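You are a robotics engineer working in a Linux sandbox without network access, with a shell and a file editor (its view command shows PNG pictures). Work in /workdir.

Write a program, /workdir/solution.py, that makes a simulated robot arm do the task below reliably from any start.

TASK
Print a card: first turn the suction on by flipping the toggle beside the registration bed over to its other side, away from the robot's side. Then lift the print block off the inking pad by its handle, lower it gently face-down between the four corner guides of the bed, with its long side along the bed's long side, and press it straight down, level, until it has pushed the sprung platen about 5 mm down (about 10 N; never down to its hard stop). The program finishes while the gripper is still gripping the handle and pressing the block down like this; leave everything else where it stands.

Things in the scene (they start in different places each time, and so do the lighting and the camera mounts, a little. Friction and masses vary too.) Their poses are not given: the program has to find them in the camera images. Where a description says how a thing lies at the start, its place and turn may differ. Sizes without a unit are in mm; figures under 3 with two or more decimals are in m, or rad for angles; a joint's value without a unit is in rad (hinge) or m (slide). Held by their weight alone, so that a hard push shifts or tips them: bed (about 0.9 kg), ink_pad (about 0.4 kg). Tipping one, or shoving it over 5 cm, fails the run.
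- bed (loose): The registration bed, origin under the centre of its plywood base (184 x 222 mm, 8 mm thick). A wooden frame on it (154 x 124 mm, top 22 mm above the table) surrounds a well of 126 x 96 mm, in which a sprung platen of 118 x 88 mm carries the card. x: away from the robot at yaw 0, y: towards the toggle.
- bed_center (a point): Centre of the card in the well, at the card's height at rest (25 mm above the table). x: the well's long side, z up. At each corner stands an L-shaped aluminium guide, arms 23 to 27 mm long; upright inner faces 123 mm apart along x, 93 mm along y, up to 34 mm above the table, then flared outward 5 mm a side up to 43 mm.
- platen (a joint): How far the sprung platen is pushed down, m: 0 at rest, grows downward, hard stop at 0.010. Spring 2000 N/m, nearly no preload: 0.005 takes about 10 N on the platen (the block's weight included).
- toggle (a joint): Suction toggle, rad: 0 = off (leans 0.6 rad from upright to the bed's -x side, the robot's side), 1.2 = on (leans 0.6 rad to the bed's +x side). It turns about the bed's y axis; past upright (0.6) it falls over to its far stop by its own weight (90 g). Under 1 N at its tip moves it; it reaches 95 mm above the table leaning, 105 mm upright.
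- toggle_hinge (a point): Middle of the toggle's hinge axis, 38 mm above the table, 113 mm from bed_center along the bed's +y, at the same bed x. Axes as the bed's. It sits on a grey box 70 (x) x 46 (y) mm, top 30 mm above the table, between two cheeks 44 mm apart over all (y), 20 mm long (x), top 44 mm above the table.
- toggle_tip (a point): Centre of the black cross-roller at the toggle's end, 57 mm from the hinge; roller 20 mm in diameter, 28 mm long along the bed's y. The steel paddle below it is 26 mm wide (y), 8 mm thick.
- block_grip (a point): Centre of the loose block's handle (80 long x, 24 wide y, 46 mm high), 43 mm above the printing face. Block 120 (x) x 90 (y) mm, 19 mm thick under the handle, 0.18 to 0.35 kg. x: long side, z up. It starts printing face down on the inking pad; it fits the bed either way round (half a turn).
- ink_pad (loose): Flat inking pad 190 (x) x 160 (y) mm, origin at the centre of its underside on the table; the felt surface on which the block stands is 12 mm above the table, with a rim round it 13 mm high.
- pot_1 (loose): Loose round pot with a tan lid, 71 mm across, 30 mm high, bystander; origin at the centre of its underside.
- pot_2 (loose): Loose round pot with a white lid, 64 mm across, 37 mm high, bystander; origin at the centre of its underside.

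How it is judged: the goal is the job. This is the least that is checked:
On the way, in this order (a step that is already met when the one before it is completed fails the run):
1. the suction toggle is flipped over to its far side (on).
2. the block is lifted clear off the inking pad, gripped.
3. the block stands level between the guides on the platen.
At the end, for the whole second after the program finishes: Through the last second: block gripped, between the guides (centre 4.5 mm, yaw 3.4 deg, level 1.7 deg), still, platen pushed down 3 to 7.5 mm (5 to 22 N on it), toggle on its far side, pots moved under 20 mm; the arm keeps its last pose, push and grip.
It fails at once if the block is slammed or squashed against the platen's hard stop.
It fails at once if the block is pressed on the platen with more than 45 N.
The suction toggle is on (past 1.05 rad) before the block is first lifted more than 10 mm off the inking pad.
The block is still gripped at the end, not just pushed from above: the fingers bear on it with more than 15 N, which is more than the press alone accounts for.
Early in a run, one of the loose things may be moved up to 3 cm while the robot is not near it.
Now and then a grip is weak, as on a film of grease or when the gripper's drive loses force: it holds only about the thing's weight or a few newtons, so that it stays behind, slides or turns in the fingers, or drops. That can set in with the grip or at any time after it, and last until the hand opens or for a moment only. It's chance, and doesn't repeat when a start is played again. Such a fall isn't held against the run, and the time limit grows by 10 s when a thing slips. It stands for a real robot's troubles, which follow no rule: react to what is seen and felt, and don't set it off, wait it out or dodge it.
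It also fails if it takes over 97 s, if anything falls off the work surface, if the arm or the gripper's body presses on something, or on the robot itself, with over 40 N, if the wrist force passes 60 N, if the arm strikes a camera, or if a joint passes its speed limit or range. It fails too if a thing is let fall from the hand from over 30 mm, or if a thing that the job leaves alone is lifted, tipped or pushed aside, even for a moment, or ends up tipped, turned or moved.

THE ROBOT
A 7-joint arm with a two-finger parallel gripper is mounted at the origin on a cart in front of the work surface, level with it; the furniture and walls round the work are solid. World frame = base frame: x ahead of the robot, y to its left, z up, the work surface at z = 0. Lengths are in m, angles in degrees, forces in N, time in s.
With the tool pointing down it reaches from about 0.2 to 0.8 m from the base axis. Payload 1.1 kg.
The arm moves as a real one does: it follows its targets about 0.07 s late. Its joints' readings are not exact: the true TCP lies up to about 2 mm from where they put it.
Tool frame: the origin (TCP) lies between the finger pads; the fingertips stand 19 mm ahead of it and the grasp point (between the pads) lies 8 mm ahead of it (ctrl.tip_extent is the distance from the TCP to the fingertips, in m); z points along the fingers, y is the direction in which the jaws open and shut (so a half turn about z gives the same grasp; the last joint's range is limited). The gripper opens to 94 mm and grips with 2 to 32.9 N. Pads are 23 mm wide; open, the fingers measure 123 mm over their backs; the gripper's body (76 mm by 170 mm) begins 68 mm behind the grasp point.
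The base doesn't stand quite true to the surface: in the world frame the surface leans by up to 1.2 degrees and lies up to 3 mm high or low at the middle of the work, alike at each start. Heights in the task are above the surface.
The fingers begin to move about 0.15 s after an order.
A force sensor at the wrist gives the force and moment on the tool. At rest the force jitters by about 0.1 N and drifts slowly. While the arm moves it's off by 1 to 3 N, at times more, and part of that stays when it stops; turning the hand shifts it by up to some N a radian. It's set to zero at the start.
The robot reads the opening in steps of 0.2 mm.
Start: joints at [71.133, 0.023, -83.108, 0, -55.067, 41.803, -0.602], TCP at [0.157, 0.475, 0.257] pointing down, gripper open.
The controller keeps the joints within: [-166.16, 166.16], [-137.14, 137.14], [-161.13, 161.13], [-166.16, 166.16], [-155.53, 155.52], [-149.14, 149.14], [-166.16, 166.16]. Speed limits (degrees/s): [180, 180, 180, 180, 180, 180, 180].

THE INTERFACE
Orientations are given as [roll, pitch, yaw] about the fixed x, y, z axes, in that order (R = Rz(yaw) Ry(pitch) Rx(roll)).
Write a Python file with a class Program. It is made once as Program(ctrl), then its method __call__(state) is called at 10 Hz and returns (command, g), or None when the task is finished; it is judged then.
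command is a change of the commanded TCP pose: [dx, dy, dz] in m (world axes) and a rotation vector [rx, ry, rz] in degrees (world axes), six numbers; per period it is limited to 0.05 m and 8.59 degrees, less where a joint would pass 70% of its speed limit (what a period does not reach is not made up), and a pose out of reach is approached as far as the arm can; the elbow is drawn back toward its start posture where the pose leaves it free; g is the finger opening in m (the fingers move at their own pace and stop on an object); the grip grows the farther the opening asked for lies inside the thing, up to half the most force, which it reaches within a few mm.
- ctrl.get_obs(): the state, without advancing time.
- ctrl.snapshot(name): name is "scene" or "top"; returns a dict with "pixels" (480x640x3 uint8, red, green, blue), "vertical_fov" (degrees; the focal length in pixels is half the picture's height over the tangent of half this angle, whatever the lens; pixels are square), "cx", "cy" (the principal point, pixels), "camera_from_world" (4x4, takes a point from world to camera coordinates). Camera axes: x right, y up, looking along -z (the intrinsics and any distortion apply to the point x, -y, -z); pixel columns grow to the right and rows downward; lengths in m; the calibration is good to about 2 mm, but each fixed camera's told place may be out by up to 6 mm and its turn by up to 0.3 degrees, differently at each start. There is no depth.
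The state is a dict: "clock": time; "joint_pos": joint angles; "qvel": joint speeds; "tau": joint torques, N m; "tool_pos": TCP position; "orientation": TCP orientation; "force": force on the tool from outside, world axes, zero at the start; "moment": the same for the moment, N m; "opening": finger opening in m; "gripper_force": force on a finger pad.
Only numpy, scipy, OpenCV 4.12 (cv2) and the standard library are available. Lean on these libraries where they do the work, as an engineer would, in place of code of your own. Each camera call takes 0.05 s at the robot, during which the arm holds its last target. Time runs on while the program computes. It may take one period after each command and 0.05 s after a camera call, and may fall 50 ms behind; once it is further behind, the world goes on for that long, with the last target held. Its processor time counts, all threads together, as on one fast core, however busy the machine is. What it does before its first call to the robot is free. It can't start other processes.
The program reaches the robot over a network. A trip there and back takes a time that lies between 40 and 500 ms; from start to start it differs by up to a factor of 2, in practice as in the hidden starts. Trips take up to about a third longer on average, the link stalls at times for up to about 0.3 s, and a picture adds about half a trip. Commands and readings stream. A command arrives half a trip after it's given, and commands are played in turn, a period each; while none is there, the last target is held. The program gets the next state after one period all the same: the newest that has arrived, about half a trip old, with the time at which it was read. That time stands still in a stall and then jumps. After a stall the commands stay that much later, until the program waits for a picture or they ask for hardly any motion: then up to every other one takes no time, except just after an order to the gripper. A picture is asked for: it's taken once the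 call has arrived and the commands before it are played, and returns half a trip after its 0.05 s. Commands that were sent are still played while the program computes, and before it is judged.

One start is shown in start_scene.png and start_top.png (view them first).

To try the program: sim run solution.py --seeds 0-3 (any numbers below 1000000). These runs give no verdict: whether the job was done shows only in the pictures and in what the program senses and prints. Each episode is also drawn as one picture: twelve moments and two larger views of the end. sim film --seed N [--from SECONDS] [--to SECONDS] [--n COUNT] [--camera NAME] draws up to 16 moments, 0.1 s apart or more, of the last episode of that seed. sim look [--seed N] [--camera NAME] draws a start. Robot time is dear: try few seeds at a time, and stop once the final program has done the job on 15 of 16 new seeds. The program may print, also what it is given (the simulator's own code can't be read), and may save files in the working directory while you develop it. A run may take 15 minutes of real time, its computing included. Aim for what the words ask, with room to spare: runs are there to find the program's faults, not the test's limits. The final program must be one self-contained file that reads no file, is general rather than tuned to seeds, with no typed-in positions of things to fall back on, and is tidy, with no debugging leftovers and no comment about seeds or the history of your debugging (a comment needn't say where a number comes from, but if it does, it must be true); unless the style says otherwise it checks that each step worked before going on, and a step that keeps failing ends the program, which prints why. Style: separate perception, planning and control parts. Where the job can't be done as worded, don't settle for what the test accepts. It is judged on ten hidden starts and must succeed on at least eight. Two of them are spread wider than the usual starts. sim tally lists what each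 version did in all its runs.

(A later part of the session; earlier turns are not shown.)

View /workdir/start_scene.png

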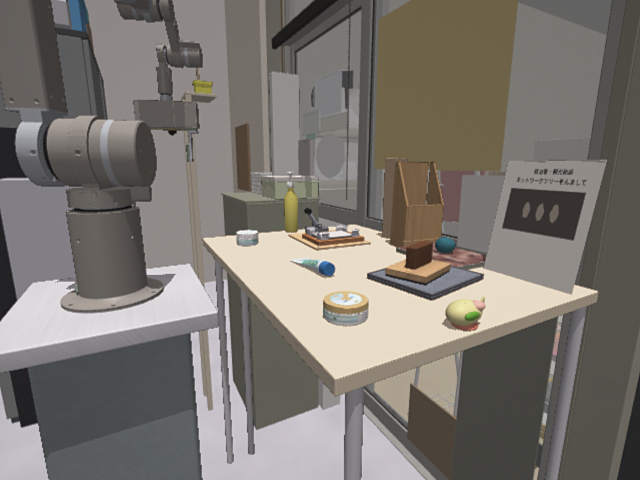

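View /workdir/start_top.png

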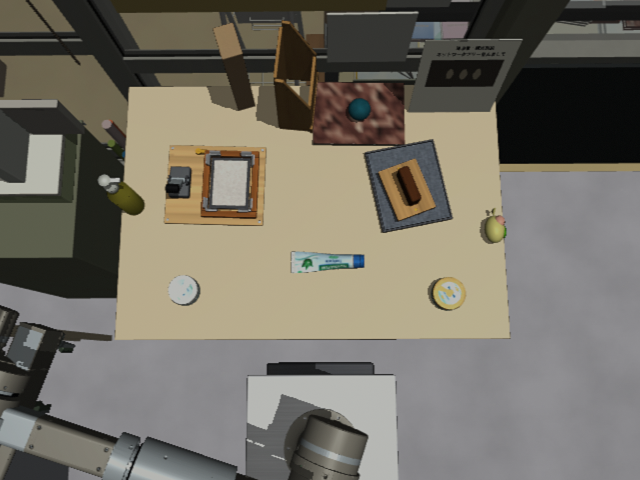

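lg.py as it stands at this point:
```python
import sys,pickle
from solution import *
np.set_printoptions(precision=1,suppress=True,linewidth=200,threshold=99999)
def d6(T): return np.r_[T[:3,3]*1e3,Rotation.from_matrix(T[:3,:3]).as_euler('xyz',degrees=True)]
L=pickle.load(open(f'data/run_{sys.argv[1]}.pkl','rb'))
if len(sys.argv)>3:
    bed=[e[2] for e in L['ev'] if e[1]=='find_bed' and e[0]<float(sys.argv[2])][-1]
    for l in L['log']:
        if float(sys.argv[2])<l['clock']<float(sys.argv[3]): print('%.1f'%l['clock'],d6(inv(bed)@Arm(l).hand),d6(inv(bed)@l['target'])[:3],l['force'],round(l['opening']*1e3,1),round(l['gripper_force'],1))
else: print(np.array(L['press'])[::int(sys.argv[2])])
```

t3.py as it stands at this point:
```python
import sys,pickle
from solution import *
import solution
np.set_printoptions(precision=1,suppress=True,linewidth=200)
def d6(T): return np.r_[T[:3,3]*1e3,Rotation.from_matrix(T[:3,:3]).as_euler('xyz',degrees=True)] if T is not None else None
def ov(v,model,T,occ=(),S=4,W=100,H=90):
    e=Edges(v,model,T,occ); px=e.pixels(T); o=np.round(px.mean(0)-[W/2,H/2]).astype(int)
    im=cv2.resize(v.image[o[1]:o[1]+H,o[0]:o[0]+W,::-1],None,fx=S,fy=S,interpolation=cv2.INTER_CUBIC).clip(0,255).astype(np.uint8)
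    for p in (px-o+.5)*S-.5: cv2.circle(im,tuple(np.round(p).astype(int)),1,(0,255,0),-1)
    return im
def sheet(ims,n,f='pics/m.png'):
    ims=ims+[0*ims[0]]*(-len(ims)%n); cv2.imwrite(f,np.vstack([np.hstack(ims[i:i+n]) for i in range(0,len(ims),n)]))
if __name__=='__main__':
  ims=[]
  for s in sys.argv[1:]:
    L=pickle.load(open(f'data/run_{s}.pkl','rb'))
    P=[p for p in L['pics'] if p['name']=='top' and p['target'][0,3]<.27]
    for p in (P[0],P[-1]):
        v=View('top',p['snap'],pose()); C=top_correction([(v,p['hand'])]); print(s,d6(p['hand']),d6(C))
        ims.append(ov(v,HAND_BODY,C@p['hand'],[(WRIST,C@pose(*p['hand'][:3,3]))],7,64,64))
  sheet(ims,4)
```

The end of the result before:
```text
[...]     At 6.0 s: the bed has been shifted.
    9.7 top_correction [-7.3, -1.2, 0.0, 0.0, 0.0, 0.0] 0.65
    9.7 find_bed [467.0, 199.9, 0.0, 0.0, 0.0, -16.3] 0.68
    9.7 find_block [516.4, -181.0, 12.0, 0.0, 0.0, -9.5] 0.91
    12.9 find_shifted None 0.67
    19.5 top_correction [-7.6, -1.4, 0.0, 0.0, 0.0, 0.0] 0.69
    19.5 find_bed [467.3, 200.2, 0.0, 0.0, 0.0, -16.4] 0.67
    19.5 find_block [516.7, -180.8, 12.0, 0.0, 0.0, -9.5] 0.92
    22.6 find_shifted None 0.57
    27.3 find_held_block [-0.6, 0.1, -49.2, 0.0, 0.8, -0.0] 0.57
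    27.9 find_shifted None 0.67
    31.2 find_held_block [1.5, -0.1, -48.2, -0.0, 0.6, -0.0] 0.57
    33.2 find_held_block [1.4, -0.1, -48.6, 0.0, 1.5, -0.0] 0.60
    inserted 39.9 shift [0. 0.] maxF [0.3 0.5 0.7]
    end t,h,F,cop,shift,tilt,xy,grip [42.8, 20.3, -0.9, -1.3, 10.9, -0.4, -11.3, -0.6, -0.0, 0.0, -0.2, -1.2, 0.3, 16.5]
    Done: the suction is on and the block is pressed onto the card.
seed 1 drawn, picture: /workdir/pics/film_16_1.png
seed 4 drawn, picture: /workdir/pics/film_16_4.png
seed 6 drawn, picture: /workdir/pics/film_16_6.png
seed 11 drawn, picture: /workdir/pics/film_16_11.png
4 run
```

```bash
cd /workdir; python3 lg.py 6 2 | tail -42; echo; python3 lg.py 1 2 | tail -26; echo; python3 lg.py 4 2 | tail -32; python3 t3.py 6 4
```

View /workdir/pics/m.png

View /workdir/pics/film_16_6.png

```text
 [  41.8   36.1    0.2   -0.1    0.1  -48.6   28.5    0.     0.     0.     0.    -2.9    1.4   16.4]
 [  42.    35.4    0.1    0.1   -0.1  -18.3  -14.4    0.     0.     0.     0.    -2.8    1.4   16.4]
 [  42.2   34.5   -0.1    0.    -0.2    9.8   -5.1    0.     0.     0.     0.    -2.8    1.4   16.4]
 [  42.4   33.7    0.1   -0.    -0.1  -27.2   -1.2    0.     0.     0.     0.    -2.8    1.4   16.4]
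 [  42.6   32.9    0.2    0.    -0.2  -42.4  -14.1    0.     0.     0.     0.    -2.8    1.4   16.4]
 [  42.8   32.1    0.6   -0.2   -0.1 -140.9   60.2    0.     0.     0.     0.    -2.8    1.4   16.4]
 [  43.    31.4    0.4   -0.2    0.   -91.    48.8    0.     0.     0.     0.    -2.8    1.5   16.4]
 [  43.2   30.7    0.6   -0.1    0.4  -94.9   15.1    0.     0.     0.     0.    -2.6    1.4   16.4]
 [  43.4   30.     1.3   -0.2    0.5 -176.9   41.6    0.     0.     0.     0.    -2.4    1.3   16.4]
 [  43.6   29.6    1.9    0.     2.3 -144.9   12.     0.1    0.     0.     0.    -2.3    1.3   16.4]
 [  43.8   29.2    2.     0.8    4.2 -107.9   -8.3    0.2    0.     0.     0.1   -2.2    1.3   16.4]
 [  44.    28.6    2.8    1.5    6.1  -92.6  -14.2    0.3    0.     0.     0.2   -1.9    1.2   16.4]
 [  44.2   27.5    4.4    2.     6.4 -109.   -16.4    0.6    0.1    0.     0.4   -1.5    1.    16.5]
 [  44.4   26.7    5.6    3.3   11.   -70.5  -21.7    0.9    0.3   -0.     0.5   -1.2    1.    16.4]
 [  44.6   25.9    6.2    4.5   15.8  -49.6  -20.1    1.3    0.6   -0.     0.6   -0.9    0.9   16.4]
 [  44.8   25.7    5.9    5.1   17.6  -42.8  -19.     1.7    0.9   -0.     0.8   -0.8    0.9   16.5]
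 [  45.    25.6    5.1    5.4   17.3  -36.6  -23.6    2.1    1.2   -0.     0.9   -0.7    0.8   16.5]
 [  45.2   25.6    5.2    6.4   15.7  -33.6  -33.3    2.4    1.6   -0.1    0.9   -0.7    0.7   16.5]
 [  45.4   25.6    5.     6.2   13.5  -27.9  -34.1    2.8    2.    -0.2    1.    -0.9    0.2   16.5]
 [  45.6   25.6    4.4    5.9   11.7  -19.4  -42.     3.1    2.4   -0.3    1.    -1.2   -0.3   16.5]
 [  45.8   25.6    4.     5.6   10.4   -9.6  -40.4    3.3    2.8   -0.5    1.    -1.7   -0.8   16.4]
 [  46.    25.6    3.6    4.9    9.3   -6.   -28.3    3.5    3.2   -0.6    1.    -1.9   -1.    16.4]
 [  46.2   25.6    2.7    3.6    8.3    7.3   -4.4    3.7    3.4   -0.6    1.    -1.8   -1.    16.5]
 [  46.4   25.6    1.9    2.9    8.3   13.5   14.     3.8    3.6   -0.6    1.    -1.9   -0.9   16.5]
 [  46.6   25.6    1.6    2.4    8.2   14.4   21.     3.8    3.7   -0.6    1.    -1.8   -0.9   16.5]
 [  46.8   25.6    1.4    2.1    8.    15.2   24.9    3.9    3.8   -0.5    1.    -1.8   -0.8   16.5]
 [  47.    25.6    1.2    1.8    8.    19.2   27.9    3.9    3.9   -0.5    1.    -1.8   -0.8   16.5]
 [  47.2   25.6    1.2    1.8    7.9   18.5   27.     3.9    4.    -0.4    1.    -1.8   -0.8   16.5]
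 [  47.4   25.6    1.2    1.8    7.9   19.    26.3    4.     4.    -0.4    1.    -1.8   -0.8   16.5]
 [  47.6   25.7    1.1    1.7    7.9   20.    28.3    4.     4.1   -0.3    1.    -1.8   -0.8   16.5]
 [  47.8   25.7    1.1    1.7    8.    21.5   28.4    4.     4.2   -0.3    1.    -1.8   -0.8   16.5]
 [  48.    25.5    1.5    1.5    9.    10.8   29.6    4.     4.2   -0.2    1.    -1.8   -0.8   16.5]
 [  48.2   25.4    2.3    1.7   11.8   -4.9   20.     4.1    4.3   -0.2    1.    -1.7   -0.8   16.5]
 [  48.4   25.3    2.6    1.7   13.3   -6.5   18.4    4.3    4.3   -0.2    1.    -1.7   -0.8   16.5]
 [  48.6   25.3    2.8    2.    14.   -11.8   14.2    4.4    4.4   -0.2    1.    -1.7   -0.8   16.5]
 [  48.8   25.2    1.4    2.5   13.6   -3.1   14.2    4.5    4.5   -0.2    1.    -1.7   -0.8   16.5]
 [  49.    25.3    1.2    2.7   12.8   -2.6   11.8    4.5    4.7   -0.2    1.    -1.7   -0.8   16.5]
 [  49.2   25.3    1.4    2.4   11.6    1.9   13.5    4.6    4.8   -0.2    1.    -1.7   -0.8   16.5]
 [  49.4   25.4    1.4    2.2   10.8    4.5   14.7    4.6    4.9   -0.2    1.    -1.7   -0.9   16.5]
 [  49.6   25.4    1.5    2.    10.4    7.4   17.4    4.6    5.    -0.2    1.    -1.7   -0.8   16.5]
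 [  49.8   25.4    1.6    1.9   10.1    8.    17.4    4.7    5.1   -0.2    1.    -1.7   -0.8   16.5]
 [  50.    25.4    1.6    2.    10.     8.2   16.8    4.8    5.2   -0.2    1.    -1.7   -0.8   16.5]]

 [  44.4   29.5   -0.1   -0.9    2.   -32.7   59.1    0.     0.     0.     0.     1.2   -0.6   16.4]
 [  44.6   29.2   -0.3   -1.2    4.6  -32.7   60.6    0.    -0.     0.1    0.     1.3   -0.7   16.4]
 [  44.8   26.8    0.2   -2.6   -0.2   -1.8  102.9    0.    -0.1    0.1    0.     1.1   -0.5   16.4]
 [  45.    26.5   -0.    -3.     0.1   39.1  168.4    0.    -0.3    0.1    0.     1.    -0.5   16.4]
 [  45.2   25.5   -0.1   -2.8    0.6   87.7   75.3    0.    -0.4    0.1    0.     0.8   -0.3   16.4]
 [  45.4   25.1   -0.3   -2.4    1.6   54.3   23.7    0.    -0.6    0.1    0.     0.9   -0.2   16.5]
 [  45.6   24.5   -0.9   -2.1    2.6   46.8   11.1   -0.    -0.7    0.1    0.     0.9   -0.3   16.5]
 [  45.8   23.9   -1.9   -1.4    3.6   56.6   -8.7   -0.1   -0.7    0.1    0.     0.9   -0.3   16.5]
 [  46.    23.3   -3.4   -1.2    4.5   69.   -20.    -0.2   -0.8    0.1   -0.1    1.4   -0.3   16.5]
 [  46.2   22.3   -3.8   -0.4    6.4   53.6  -41.5   -0.5   -0.8   -0.1   -0.3    1.4   -0.3   16.5]
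 [  46.4   21.5   -4.1   -0.3    8.2   41.5  -32.4   -0.7   -0.8   -0.2   -0.4    1.4   -0.2   16.5]
 [  46.6   20.1   -3.9   -0.1   10.9   21.8  -26.1   -1.    -0.8   -0.2   -0.4    1.4   -0.2   16.5]
 [  46.8   18.6   -2.8   -0.2   13.6    2.6   -6.7   -1.1   -0.8   -0.2   -0.4    1.4   -0.2   16.5]
 [  47.    17.7   -2.6   -0.4   16.1   -3.5   -2.4   -1.3   -0.8   -0.2   -0.4    1.4   -0.2   16.5]
 [  47.2   17.9   -2.1   -0.7   14.9   -7.     1.7   -1.4   -0.8   -0.2   -0.4    1.3   -0.2   16.5]
 [  47.4   18.2   -2.3   -0.5   14.2   -4.1    2.6   -1.5   -0.8   -0.2   -0.4    1.3   -0.2   16.4]
 [  47.6   18.5   -2.8   -0.2   13.5   -1.5    6.3   -1.6   -0.8   -0.2   -0.4    1.4   -0.2   16.4]
 [  47.8   18.8   -3.     0.4   13.3   -2.     4.    -1.8   -0.8   -0.2   -0.4    1.4   -0.2   16.4]
 [  48.    19.    -3.     0.9   13.    -4.9    2.    -2.    -0.8   -0.2   -0.4    1.4   -0.2   16.4]
 [  48.2   19.2   -2.8    0.9   12.5   -8.1    6.5   -2.1   -0.8   -0.2   -0.4    1.4   -0.2   16.4]
 [  48.4   19.5   -2.8    1.    12.1   -8.1    7.5   -2.3   -0.8   -0.2   -0.4    1.4   -0.2   16.5]
 [  48.6   19.8   -2.5    0.8   11.6  -12.    10.5   -2.4   -0.8   -0.2   -0.4    1.3   -0.2   16.5]
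 [  48.8   20.    -2.6    0.9   10.9  -11.9   12.2   -2.5   -0.7   -0.2   -0.4    1.4   -0.2   16.5]
 [  49.    20.2   -2.6    1.    10.7  -12.2   12.4   -2.7   -0.7   -0.2   -0.4    1.4   -0.2   16.5]
 [  49.2   20.5   -2.2    1.4   10.5  -10.8    1.2   -2.8   -0.7   -0.2   -0.4    1.3   -0.2   16.4]
 [  49.4   20.6   -1.5    1.4   10.5  -19.3   -2.1   -2.8   -0.7   -0.2   -0.4    1.3   -0.2   16.4]]

 [ 42.5  30.4  -0.1   1.8   1.7  30.9 -56.5   0.    0.2   0.    0.   -2.6   1.4  16.4]
 [ 42.8  29.7  -0.3   2.9   3.4   7.7 -50.9   0.    0.4   0.    0.   -2.5   1.6  16.4]
 [ 43.   29.7  -0.4   3.3   4.1   3.6 -53.6   0.    0.6  -0.1   0.   -2.4   1.6  16.4]
 [ 43.1  29.3  -1.2   4.3   8.9   4.9 -58.1  -0.    0.9  -0.3   0.   -2.4   1.6  16.5]
 [ 43.3  28.6  -2.    3.9   8.5  22.  -53.   -0.1   1.1  -0.4   0.   -2.3   1.7  16.5]
 [ 43.6  25.3   0.3   2.1   2.2 -12.1 -34.9  -0.1   1.2  -0.4   0.   -3.    1.2  16.4]
 [ 43.8  24.8  -0.4   3.6   3.2 -52.5 -35.9  -0.1   1.4  -0.4   0.   -2.7   0.5  16.5]
 [ 44.   24.3   0.2   4.    3.8 -74.2  -7.6  -0.1   1.7  -0.4   0.   -2.6  -0.8  16.5]
 [ 44.2  24.2   1.    2.5   4.2 -79.1  16.7  -0.1   1.8  -0.4   0.1  -2.6  -0.7  16.5]
 [ 44.4  24.1   1.3  -1.3   4.2 -70.4  48.2  -0.1   1.8  -0.3   0.3  -2.5  -0.3  16.5]
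 [ 44.6  23.7   1.2  -2.9   5.  -57.1  55.8  -0.    1.7  -0.1   0.4  -2.6   0.3  16.5]
 [ 44.8  23.1   1.1  -3.3   5.8 -55.3  58.3  -0.    1.5  -0.    0.6  -2.3   0.8  16.5]
 [ 45.   22.8   0.8  -4.6   6.  -23.   57.3  -0.    1.2   0.1   0.6  -2.7   2.7  16.4]
 [ 45.2  22.3   1.3  -4.2   6.6 -22.   36.7  -0.    1.    0.3   0.6  -3.3   4.6  16.4]
 [ 45.4  22.    0.5  -2.7   7.4   3.4 -17.5   0.    0.8   0.3   0.6  -3.4   4.8  16.5]
 [ 45.5  22.   -2.    0.8   7.8  39.9 -36.3  -0.    0.8   0.2   0.5  -3.2   4.6  16.5]
 [ 45.8  21.9  -3.9   3.5   7.9  57.2 -49.3  -0.2   0.9   0.    0.4  -2.7   4.2  16.4]
 [ 46.   21.9  -4.2   3.6   8.2  53.3 -46.1  -0.5   1.1  -0.1   0.3  -2.5   4.   16.4]
 [ 46.1  21.9  -4.1   3.1   8.3  52.3 -44.1  -0.8   1.3  -0.3   0.1  -2.4   4.   16.5]
 [ 46.4  21.4  -4.9   2.8   9.6  52.6 -40.1  -1.1   1.5  -0.4  -0.   -2.4   4.   16.5]
 [ 46.6  20.9  -4.5   3.7  10.3  32.4 -45.5  -1.4   1.7  -0.5  -0.1  -1.5   3.2  16.5]
 [ 46.8  20.4  -3.7   4.5  11.1   8.4 -52.2  -1.6   2.   -0.7  -0.1  -0.8   2.4  16.5]
 [ 47.   20.   -2.7   4.1  11.8  -7.1 -45.6  -1.8   2.2  -0.8  -0.1  -0.6   2.2  16.5]
 [ 47.1  19.9  -2.    3.3  11.8 -13.4 -29.9  -1.9   2.4  -0.9  -0.1  -0.6   2.3  16.5]
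 [ 47.4  19.9  -1.5   2.3  11.4 -12.7  -5.3  -1.9   2.6  -0.9  -0.1  -0.6   2.4  16.5]
 [ 47.6  20.   -1.2   1.6  11.3 -12.1  14.1  -1.9   2.6  -0.9  -0.1  -0.6   2.4  16.5]
 [ 47.8  20.   -0.8   1.2  11.1 -15.1  22.2  -1.9   2.7  -0.9  -0.1  -0.6   2.4  16.5]
 [ 48.   20.   -0.8   1.1  11.2 -11.9  25.1  -1.9   2.7  -0.9  -0.1  -0.6   2.4  16.5]
 [ 48.1  20.   -0.8   1.1  11.2 -10.4  23.5  -1.9   2.7  -0.9  -0.1  -0.6   2.5  16.5]
 [ 48.4  20.   -0.8   1.   11.1 -10.6  25.8  -1.9   2.7  -0.8  -0.1  -0.6   2.5  16.5]
 [ 48.5  20.   -0.7   1.   11.1 -13.9  24.4  -1.9   2.7  -0.8  -0.1  -0.6   2.4  16.5]
 [ 48.8  20.   -0.7   1.   11.1 -12.8  25.1  -1.9   2.7  -0.7  -0.1  -0.6   2.4  16.5]]
6 [250.1   0.8 141.3  -0.1  -0.1 110. ] [4.6 0.2 0.  0.  0.  0. ]
6 [250.5  -1.  141.6  -0.   -0.3 -30.1] [-1.5 -0.9  0.   0.   0.   0. ]
4 [250.1   0.8 141.3  -0.1  -0.1 110. ] [-5.4  1.4  0.   0.   0.   0. ]
4 [250.7   0.8 141.6   0.1  -0.2 -29.9] [-9.7 -3.8  0.   0.   0.   0. ]
```

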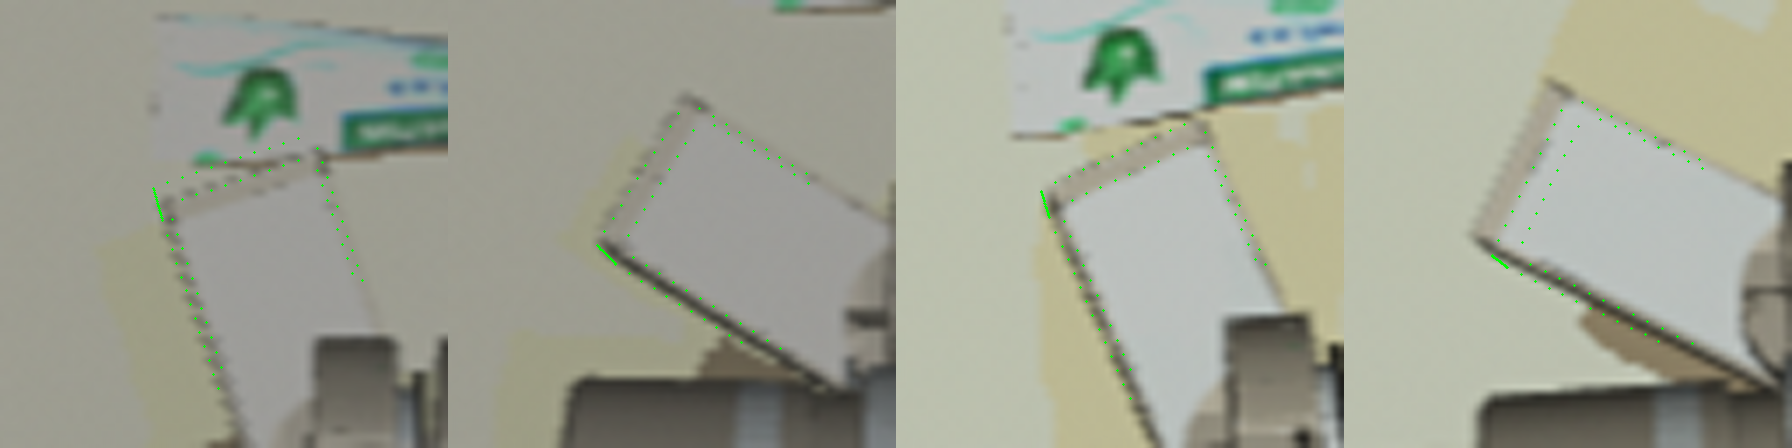

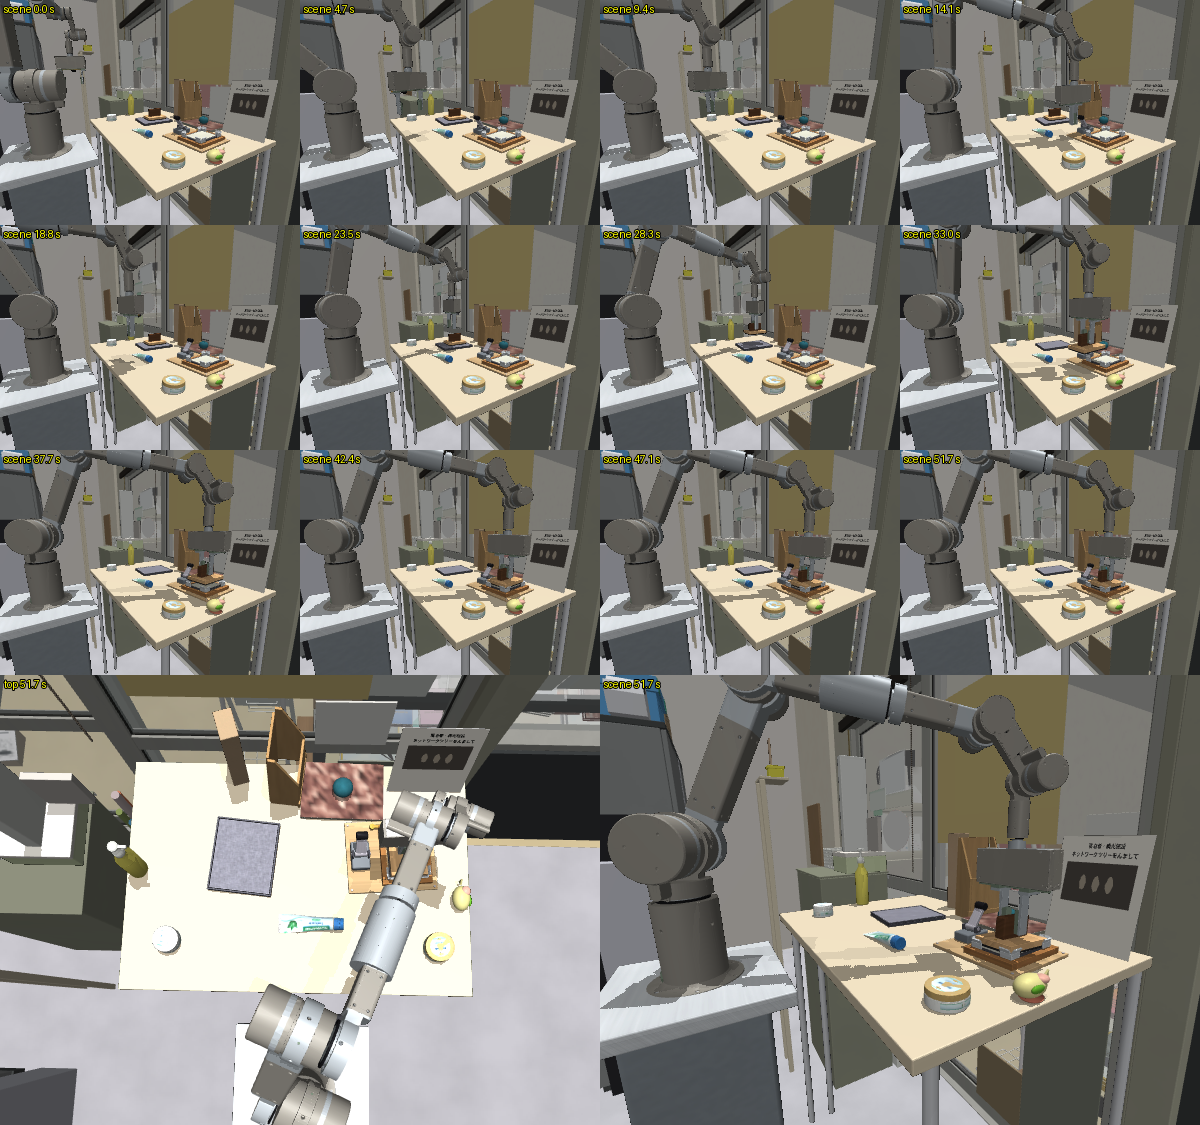

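```bash
cd /workdir; python3 lg.py 1 43.5 49.5 | awk 'NR%2'; echo; python3 lg.py 0 41.8 49 | awk 'NR%2'; echo;  python3 lg.py 4 42 48.9 | awk 'NR%2';echo;  python3 lg.py 11 39.5 43 | awk 'NR%2'
cat > t4.py <<'E'
from t3 import *
ims=[]
for s in (0,1,4,6,11):
    L=pickle.load(open(f'data/run_{s}.pkl','rb'))
    P=[p for p in L['pics'] if p['name']=='scene'][-3:]
    for p in P:
        v=View('scene',p['snap'],p['corr']['scene']); T=p['hand']@inv(GRASP)
        f=fit_edges([Edges(v,BLOCK,T,[(FINGERS,p['hand'])])],lambda q:[T@pose(*q)],[0,0,0],[.001,.001,.001]); print(s,f.params*1e3,round(f.support,2),end='; ')
    print(d6(p['corr']['scene']))
    ims+=[ov(v,BLOCK,T,[(FINGERS,p['hand'])],5,80,70),ov(v,BED,p['bed'],[(BLOCK,T)],5,80,70)]
sheet(ims,4)
E
python3 t4.py
```

View /workdir/pics/m.png

```text
43.6 [ 0.8 -0.3 79.1 -0.  -0.1 -0. ] [ 0.9 -0.3 76.4] [-0.8  0.  -2.2] 24.0 16.4
43.8 [ 0.9 -0.3 78.4 -0.  -0.1 -0. ] [ 0.9 -0.3 75.6] [-0.6  0.2 -2.3] 24.0 16.4
44.0 [ 0.9 -0.4 77.6 -0.  -0.1 -0. ] [ 0.9 -0.3 74.8] [-0.6 -0.3 -1.8] 24.0 16.4
44.2 [ 1.1 -0.6 77.  -0.1 -0.1 -0. ] [ 0.9 -0.3 74. ] [-0.5 -1.  -1.2] 24.0 16.4
44.4 [ 1.2 -0.6 76.5 -0.1 -0.1 -0. ] [ 0.9 -0.3 73.2] [-0.3 -0.9  0.6] 24.0 16.4
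44.6 [ 1.3 -0.7 76.2 -0.1 -0.1 -0. ] [ 0.9 -0.4 72.5] [-0.4 -1.5  2.8] 24.0 16.4
44.8 [ 1.1 -0.5 73.8 -0.1 -0.1 -0. ] [ 0.9 -0.5 71.7] [ 0.4 -2.6 -2.2] 24.0 16.4
45.0 [ 1.  -0.5 73.5 -0.  -0.1 -0. ] [ 0.9 -0.6 70.9] [ 0.3 -3.2 -1.9] 24.0 16.4
45.2 [ 0.8 -0.3 72.5  0.  -0.  -0. ] [ 0.9 -0.8 70.1] [ 0.4 -2.8 -1.1] 24.0 16.4
45.4 [ 0.9 -0.2 72.1  0.  -0.   0. ] [ 0.9 -0.9 69.3] [-0.3 -2.4 -0.2] 24.0 16.5
45.6 [ 0.9 -0.3 71.5  0.   0.   0. ] [ 0.9 -1.  68.5] [-1.2 -2.3  0.8] 24.0 16.5
45.8 [ 0.9 -0.3 70.9  0.1  0.   0. ] [ 0.9 -1.1 67.7] [-2.1 -1.8  1.8] 24.0 16.5
46.0 [ 1.4 -0.3 70.3  0.1 -0.   0. ] [ 0.6 -1.1 67. ] [-3.5 -1.8  2.8] 24.0 16.5
46.2 [ 1.4 -0.3 69.3  0.1 -0.1  0.1] [ 0.2 -1.  66.5] [-4.2 -1.5  4.7] 24.0 16.5
46.4 [ 1.4 -0.2 68.5  0.  -0.1  0.1] [-0.1 -0.9 66.2] [-4.5 -1.4  6.8] 24.0 16.5
46.6 [ 1.4 -0.2 67.1  0.1 -0.2  0.1] [-0.4 -0.9 66.3] [-4.  -1.   9.5] 24.0 16.5
46.8 [ 1.4 -0.2 65.6 -0.  -0.3  0.1] [-0.6 -0.9 66.6] [-2.5 -0.8 12.4] 24.0 16.5
47.0 [ 1.4 -0.2 64.7 -0.1 -0.4  0.1] [-0.7 -0.9 67.3] [-2.7 -0.9 14.5] 24.0 16.5
47.2 [ 1.3 -0.2 64.9 -0.1 -0.4  0.1] [-0.8 -0.9 67.9] [-2.  -1.4 12.6] 24.0 16.5
47.4 [ 1.3 -0.2 65.2 -0.1 -0.4  0.1] [-0.9 -0.9 68.5] [-2.5 -1.  12.1] 24.0 16.4
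47.6 [ 1.4 -0.2 65.5 -0.1 -0.5  0.1] [-1.  -0.9 68.9] [-3.1 -0.8 11.4] 24.0 16.4
47.8 [ 1.4 -0.2 65.8 -0.1 -0.5  0.1] [-1.2 -0.9 69.3] [-3.5 -0.2 11.3] 24.0 16.4
48.0 [ 1.4 -0.2 66.  -0.1 -0.5  0.1] [-1.4 -0.9 69.7] [-3.4  0.  10.9] 24.0 16.4
48.2 [ 1.4 -0.2 66.3 -0.2 -0.5  0.1] [-1.5 -0.9 70. ] [-3.3  0.3 10.3] 24.0 16.4
48.4 [ 1.4 -0.2 66.5 -0.2 -0.5  0.1] [-1.7 -0.9 70.3] [-3.4  0.3 10. ] 24.0 16.5
48.6 [ 1.3 -0.2 66.8 -0.2 -0.5  0.1] [-1.8 -0.9 70.5] [-3.1  0.3  9.5] 24.0 16.5
48.8 [ 1.4 -0.2 67.  -0.2 -0.5  0.1] [-2.  -0.9 70.6] [-3.2  0.4  8.8] 24.0 16.5
49.0 [ 1.4 -0.2 67.2 -0.2 -0.6  0.1] [-2.1 -0.8 70.7] [-3.3  0.2  8.7] 24.0 16.5
49.2 [ 1.3 -0.2 67.5 -0.1 -0.6  0.1] [-2.2 -0.8 70.7] [-3.   1.1  8.4] 24.0 16.4
49.4 [ 1.3 -0.2 67.6 -0.1 -0.6  0.1] [-2.3 -0.8 70.8] [-2.1  1.   8.6] 24.0 16.4

41.8 [-2.1  0.6 77.1 -0.  -0.1  0. ] [-2.2  0.1 74.4] [ 0.7 -0.8 -2.1] 24.0 16.4
42.0 [-2.   0.6 76.5 -0.  -0.1  0. ] [-1.6  0.1 74.4] [ 0.7 -0.8 -0.7] 24.0 16.4
42.2 [-2.3  0.9 75.6  0.  -0.1  0. ] [-1.   0.1 74.4] [ 1.5 -0.6 -2. ] 24.0 16.4
42.4 [-2.4  0.9 74.6  0.  -0.1  0. ] [-0.4  0.1 74.4] [ 0.9 -1.1 -2. ] 24.0 16.4
42.6 [-2.1  0.8 74.   0.  -0.   0.1] [ 0.2  0.1 74.4] [ 1.2  1.  -1.7] 24.0 16.4
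42.8 [-1.8  0.3 73.4 -0.  -0.  -0. ] [ 0.8  0.1 74.4] [ 2.1  1.7 -1.8] 24.0 16.4
43.0 [-1.1  0.  73.5 -0.   0.  -0. ] [ 1.4  0.1 74.4] [ 1.2  0.6 -2.4] 24.0 16.4
43.2 [-0.6  0.  74.1 -0.1  0.1 -0. ] [ 0.7  0.1 74.7] [-1.   0.3 -2.3] 24.0 16.4
43.4 [ 0.1  0.  74.4 -0.1  0.1 -0. ] [-2.2  0.1 75.4] [-1.7 -0.5 -2.6] 24.0 16.4
43.6 [ 0.9  0.2 74.8 -0.   0.  -0. ] [-2.2  0.1 75.4] [-1.5 -0.5 -2.4] 24.0 16.4
43.8 [ 0.9  0.2 75.  -0.   0.  -0.1] [-2.5  0.1 75.4] [-1.9 -0.4 -2.8] 24.0 16.4
44.0 [ 0.9  0.2 76.5  0.1 -0.2 -0.2] [-3.1  0.1 75.4] [-0.6 -1.1 -2.3] 24.0 16.4
44.2 [ 0.7  0.  77.   0.2 -0.3 -0.2] [-3.7  0.1 75.4] [ 1.5 -1.3 -2.4] 24.0 16.4
44.4 [-1.6  0.2 76.6  0.1 -0.2 -0.1] [-4.3  0.1 75.4] [ 0.4 -1.  -2.3] 24.0 16.4
44.6 [-2.6  0.8 76.6  0.1 -0.2 -0. ] [-4.9  0.1 75.4] [ 2.4 -2.7 -1.7] 24.0 16.4
44.8 [-2.9  0.8 76.7  0.1 -0.3 -0. ] [-2.9  0.1 75.4] [ 3.  -1.8 -1.9] 24.0 16.4
45.0 [-3.5  0.9 76.7  0.1 -0.3 -0. ] [-2.2  0.1 75.4] [ 3.9 -2.1 -1.3] 24.0 16.4
45.2 [-4.   0.8 76.6  0.  -0.2 -0. ] [-2.2  0.1 75.4] [ 3.7 -1.7 -1.6] 24.0 16.4
45.4 [-4.   0.7 76.6  0.  -0.2  0. ] [-2.2  0.7 75.4] [ 4.2 -1.8 -1.6] 24.0 16.4
45.6 [-4.2  0.6 76.4 -0.1 -0.1  0.1] [-2.2  1.3 75.4] [ 2.5 -2.3 -1.4] 24.0 16.4
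45.8 [-3.9  0.9 76.  -0.1  0.   0.2] [-2.2  1.9 75.4] [ 0.9 -2.  -0.3] 24.0 16.4
46.0 [-3.6  1.1 75.6 -0.1  0.1  0.2] [-2.2  2.5 75.4] [ 1.  -1.4 -2.4] 24.0 16.4
46.2 [-3.1  1.4 75.7 -0.1  0.   0.1] [-2.2  3.1 75.4] [ 0.7 -1.5 -2. ] 24.0 16.4
46.4 [-2.7  1.7 76.  -0.1  0.  -0. ] [-2.2  3.7 75.4] [ 0.8 -1.1 -2.5] 24.0 16.4
46.6 [-1.8  2.3 76.1 -0.  -0.1 -0.1] [-2.2  4.3 75.4] [ 0.9 -1.6 -2.2] 24.0 16.4
46.8 [-1.3  2.6 76.2 -0.  -0.1 -0.1] [-2.2  4.9 75.4] [ 1.  -1.5 -2.2] 24.0 16.4
47.0 [-1.1  2.7 76.1 -0.  -0.1 -0.2] [-2.2  5.5 75.4] [ 0.8 -1.7 -2.1] 24.0 16.4
47.2 [-1.8  3.5 76.  -0.1 -0.  -0.1] [-2.2  1.5 75.4] [ 0.7 -4.  -2.2] 24.0 16.4
47.4 [-2.2  4.9 76.  -0.1 -0.1 -0. ] [-2.2  0.1 75.4] [ 0.8 -3.8 -1.9] 24.0 16.4
47.6 [-2.3  5.3 76.  -0.1 -0.1 -0. ] [-2.2  0.1 75.4] [ 0.1 -3.6 -2.3] 24.0 16.4
47.8 [-2.3  5.2 75.8 -0.  -0.1  0.3] [-2.2 -0.5 75.4] [ 0.9 -3.7 -2.1] 24.0 16.4
48.0 [-2.   3.3 76.2  0.  -0.2  0.3] [-2.2 -1.1 75.4] [ 1.2 -0.9 -1.8] 24.0 16.4
48.2 [-1.6  2.  76.5  0.1 -0.2  0.1] [-2.2 -1.7 75.4] [ 1.   0.3 -2.5] 24.0 16.4
48.4 [-1.6  1.2 76.6  0.2 -0.2  0. ] [-2.2 -0.3 75.4] [ 1.3  1.5 -2. ] 24.0 16.4
48.6 [-1.7  0.1 76.6  0.2 -0.2 -0. ] [-2.2  0.1 75.4] [ 1.9  1.1 -1.4] 24.0 16.4
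48.8 [-1.8 -0.3 76.6  0.1 -0.2 -0. ] [-2.2  0.1 75.4] [ 2.4  1.3 -1.5] 24.0 16.4

42.1 [-2.9  1.2 79.   0.  -0.1  0. ] [-2.8  0.2 76. ] [ 0.5  1.5 -2.8] 24.0 16.4
42.3 [-2.9  1.2 78.2  0.  -0.1  0. ] [-2.8  0.2 75.2] [ 0.6  1.7 -2. ] 24.0 16.4
42.5 [-2.7  1.4 77.7  0.1 -0.1  0. ] [-2.8  0.3 74.6] [ 0.7  2.5 -1.6] 24.0 16.4
42.7 [-2.4  1.6 77.1  0.1 -0.2  0. ] [-2.8  0.6 74.2] [ 0.9  3.4 -0.5] 24.0 16.4
42.9 [-2.5  1.6 76.6  0.1 -0.2  0. ] [-2.8  0.8 73.4] [1.  4.2 0.9] 24.0 16.4
43.1 [-2.4  1.7 76.5  0.1 -0.2  0. ] [-2.8  1.1 72.8] [0.5 5.4 4.9] 24.0 16.5
43.2 [-2.4  1.7 76.3  0.1 -0.2  0. ] [-2.8  1.5 72.8] [-0.3  5.7  7.4] 24.0 16.5
43.5 [-2.8  1.4 73.7 -0.  -0.  -0.1] [-2.9  1.8 72.3] [ 0.3  3.2 -1.7] 24.0 16.4
43.7 [-2.9  1.  72.1 -0.1  0.  -0.2] [-2.9  1.9 71.5] [0.8 4.4 0.2] 24.0 16.4
43.9 [-2.6 -0.3 71.6 -0.3  0.  -0.3] [-2.9  2.1 70.7] [1.7 4.7 0.3] 24.0 16.5
44.0 [-2.6 -0.9 71.2 -0.4  0.  -0.3] [-2.8  2.3 70. ] [2.2 4.3 1. ] 24.0 16.5
44.2 [-2.5 -0.5 71.2 -0.6 -0.  -0.2] [-2.7  2.4 69.3] [1.4 0.2 0.7] 24.0 16.5
44.5 [-2.6 -0.  70.9 -0.7 -0.  -0.1] [-2.5  2.2 68.7] [ 1.5 -2.   1.5] 24.0 16.5
44.7 [-2.4  0.6 70.4 -0.7 -0.  -0. ] [-2.4  1.9 68.1] [ 0.8 -2.3  2.6] 24.0 16.5
44.9 [-2.4  2.  70.  -0.5  0.1  0.1] [-2.3  1.5 67.6] [-0.  -3.9  2.8] 24.0 16.4
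45.0 [-3.1  3.9 69.6 -0.3  0.2  0.2] [-2.3  1.1 67.1] [ 0.4 -3.2  3.6] 24.0 16.4
45.3 [-3.4  5.  69.2 -0.1  0.3  0.3] [-2.2  0.8 66.7] [ 0.6 -2.8  3.9] 24.0 16.5
45.5 [-3.3  4.7 69.   0.2  0.5  0.2] [-2.2  0.8 66.5] [-1.   1.2  4.5] 24.0 16.5
45.7 [-3.1  4.4 69.   0.4  0.6  0.1] [-2.5  1.  66.2] [-2.6  5.4  5. ] 24.0 16.5
45.9 [-2.5  4.  69.   0.5  0.6  0. ] [-2.8  1.3 65.9] [-2.6  5.5  5.2] 24.0 16.4
46.0 [-2.5  4.  69.   0.5  0.6  0. ] [-3.2  1.6 65.7] [-2.6  5.7  5.2] 24.0 16.4
46.3 [-2.4  4.  68.8  0.5  0.6 -0. ] [-3.6  1.9 65.5] [-3.5  4.3  6.2] 24.0 16.5
46.5 [-2.3  3.9 68.1  0.5  0.5 -0.1] [-4.   2.2 65.5] [-3.1  6.1  7. ] 24.0 16.5
46.6 [-1.2  2.9 67.7  0.3  0.3 -0.3] [-4.3  2.5 65.6] [-2.   6.1  7.4] 24.0 16.5
46.9 [-0.6  2.1 67.2  0.2  0.1 -0.4] [-4.5  2.9 65.7] [-0.9  5.8  8.6] 24.0 16.5
47.0 [-0.6  2.3 66.9  0.  -0.  -0.4] [-4.7  3.3 65.9] [-0.6  5.   8.6] 24.0 16.5
47.2 [-0.6  2.3 66.9 -0.1 -0.1 -0.5] [-4.7  3.5 66.1] [-0.4  3.9  8.1] 24.0 16.5
47.5 [-0.6  2.4 66.9 -0.2 -0.2 -0.5] [-4.8  3.6 66.3] [0.  3.1 8.1] 24.0 16.5
47.7 [-0.6  2.4 67.  -0.3 -0.2 -0.5] [-4.8  3.6 66.4] [0.2 2.5 7.8] 24.0 16.5
47.9 [-0.6  2.4 67.  -0.3 -0.3 -0.5] [-4.8  3.6 66.6] [0.1 2.2 8. ] 24.0 16.5
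48.1 [-0.6  2.4 66.9 -0.3 -0.3 -0.5] [-4.8  3.6 66.7] [0.1 2.3 8.2] 24.0 16.5
48.3 [-0.6  2.4 67.  -0.3 -0.3 -0.5] [-4.8  3.6 66.9] [0.2 2.2 7.9] 24.0 16.5
48.5 [-0.6  2.4 67.  -0.3 -0.3 -0.5] [-4.8  3.6 67. ] [0.3 2.2 7.9] 24.0 16.5
48.7 [-0.6  2.4 67.  -0.3 -0.3 -0.5] [-4.8  3.6 67.1] [0.2 2.1 7.8] 24.0 16.5
48.9 [-0.6  2.4 66.9 -0.3 -0.3 -0.5] [-4.8  3.6 67.3] [0.3 2.2 8. ] 24.0 16.5

39.6 [-1.1  0.2 78.  -0.  -0.1 -0. ] [-1.4  0.1 75.6] [-0.3  0.3 -1.5] 24.0 16.4
39.8 [-1.2  0.1 77.1 -0.  -0.1 -0. ] [-1.4  0.1 74.8] [-0.3  0.5 -2. ] 24.0 16.4
40.0 [-1.   0.2 76.4 -0.  -0.1 -0. ] [-1.4  0.1 74. ] [-0.6  0.3 -1.6] 24.0 16.4
40.2 [-1.1  0.2 75.6 -0.  -0.1 -0. ] [-1.4  0.1 73.2] [-0.3  0.6 -1.9] 24.0 16.4
40.4 [-1.1  0.2 74.8 -0.  -0.1 -0. ] [-1.4  0.1 72.4] [-0.5  0.6 -2. ] 24.0 16.4
40.6 [-1.1  0.2 74.  -0.  -0.1 -0. ] [-1.4  0.1 71.6] [-0.3  0.7 -1.7] 24.0 16.4
40.8 [-1.1  0.2 73.2 -0.  -0.1 -0. ] [-1.4  0.1 70.8] [-0.4  0.4 -2. ] 24.0 16.4
41.0 [-1.1  0.2 72.5 -0.  -0.1 -0. ] [-1.4  0.1 70. ] [-0.6  0.8 -0.9] 24.0 16.4
41.2 [-1.1  0.3 71.8 -0.  -0.1 -0. ] [-1.4  0.1 69.2] [-1.2  0.7  0.2] 24.0 16.4
41.4 [-1.1  0.2 71.1 -0.  -0.1 -0. ] [-1.4  0.1 68.4] [-1.5  0.6  1.5] 24.0 16.4
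41.6 [-1.1  0.2 70.3 -0.  -0.1 -0. ] [-1.5  0.1 67.7] [-2.2  0.4  3.2] 24.0 16.4
41.8 [-1.1  0.2 69.6 -0.  -0.1 -0. ] [-1.7  0.1 67.1] [-2.7  0.3  4.6] 24.0 16.4
42.0 [-1.1  0.2 68.7  0.  -0.2 -0. ] [-1.9  0.1 66.8] [-2.7  0.8  6.3] 24.0 16.4
42.2 [-1.1  0.2 67.9  0.1 -0.2 -0.1] [-2.   0.1 66.7] [-2.4  0.7  8.2] 24.0 16.5
42.4 [-1.2  0.2 67.5  0.1 -0.2 -0.1] [-2.1  0.1 66.7] [-2.2  0.7  9.1] 24.0 16.5
42.6 [-1.2  0.2 67.4  0.1 -0.2 -0.1] [-2.2  0.1 66.8] [-2.4  0.6  9.3] 24.0 16.5
42.8 [-1.2  0.3 67.3  0.1 -0.2 -0.1] [-2.2  0.1 66.9] [-0.8 -2.   9.1] 24.0 16.5
0 [ 0.6 -0.5  0.7] 0.36; 0 [ 1.3 -0.5 -1.5] 0.48; 0 [ 1.2 -0.5 -1.2] 0.56; [ 1.5 -2.5  3.4  0.6  0.1  0.1]
1 [ 0.1 -0.2 -0.5] 0.53; 1 [-1.1  0.4 -1.5] 0.53; 1 [-0.7  0.  -1.3] 0.55; [ 4.  -1.4 -4.6  0.1 -0.1  0.1]
4 [-0.1 -0.1 -0.5] 0.63; 4 [ 1.4 -0.7 -1.7] 0.56; 4 [ 1.5 -0.8 -1.9] 0.59; [-3.6 -4.3 -0.5  0.3 -0.   0.4]
6 [ 0.5 -0.4 -0.4] 0.52; 6 [ 0.6 -2.1 -2.1] 0.52; 6 [ 0.6 -2.4 -2.4] 0.52; [ 0.5  5.8 -2.9 -0.2 -0.3 -0. ]
11 [-0.3  0.  -1.8] 0.56; 11 [ 1.8 -0.3 -1. ] 0.55; 11 [ 1.8 -0.3 -0.5] 0.52; [-6.2 -6.1 -3.4 -0.3 -0.1  0.2]
```

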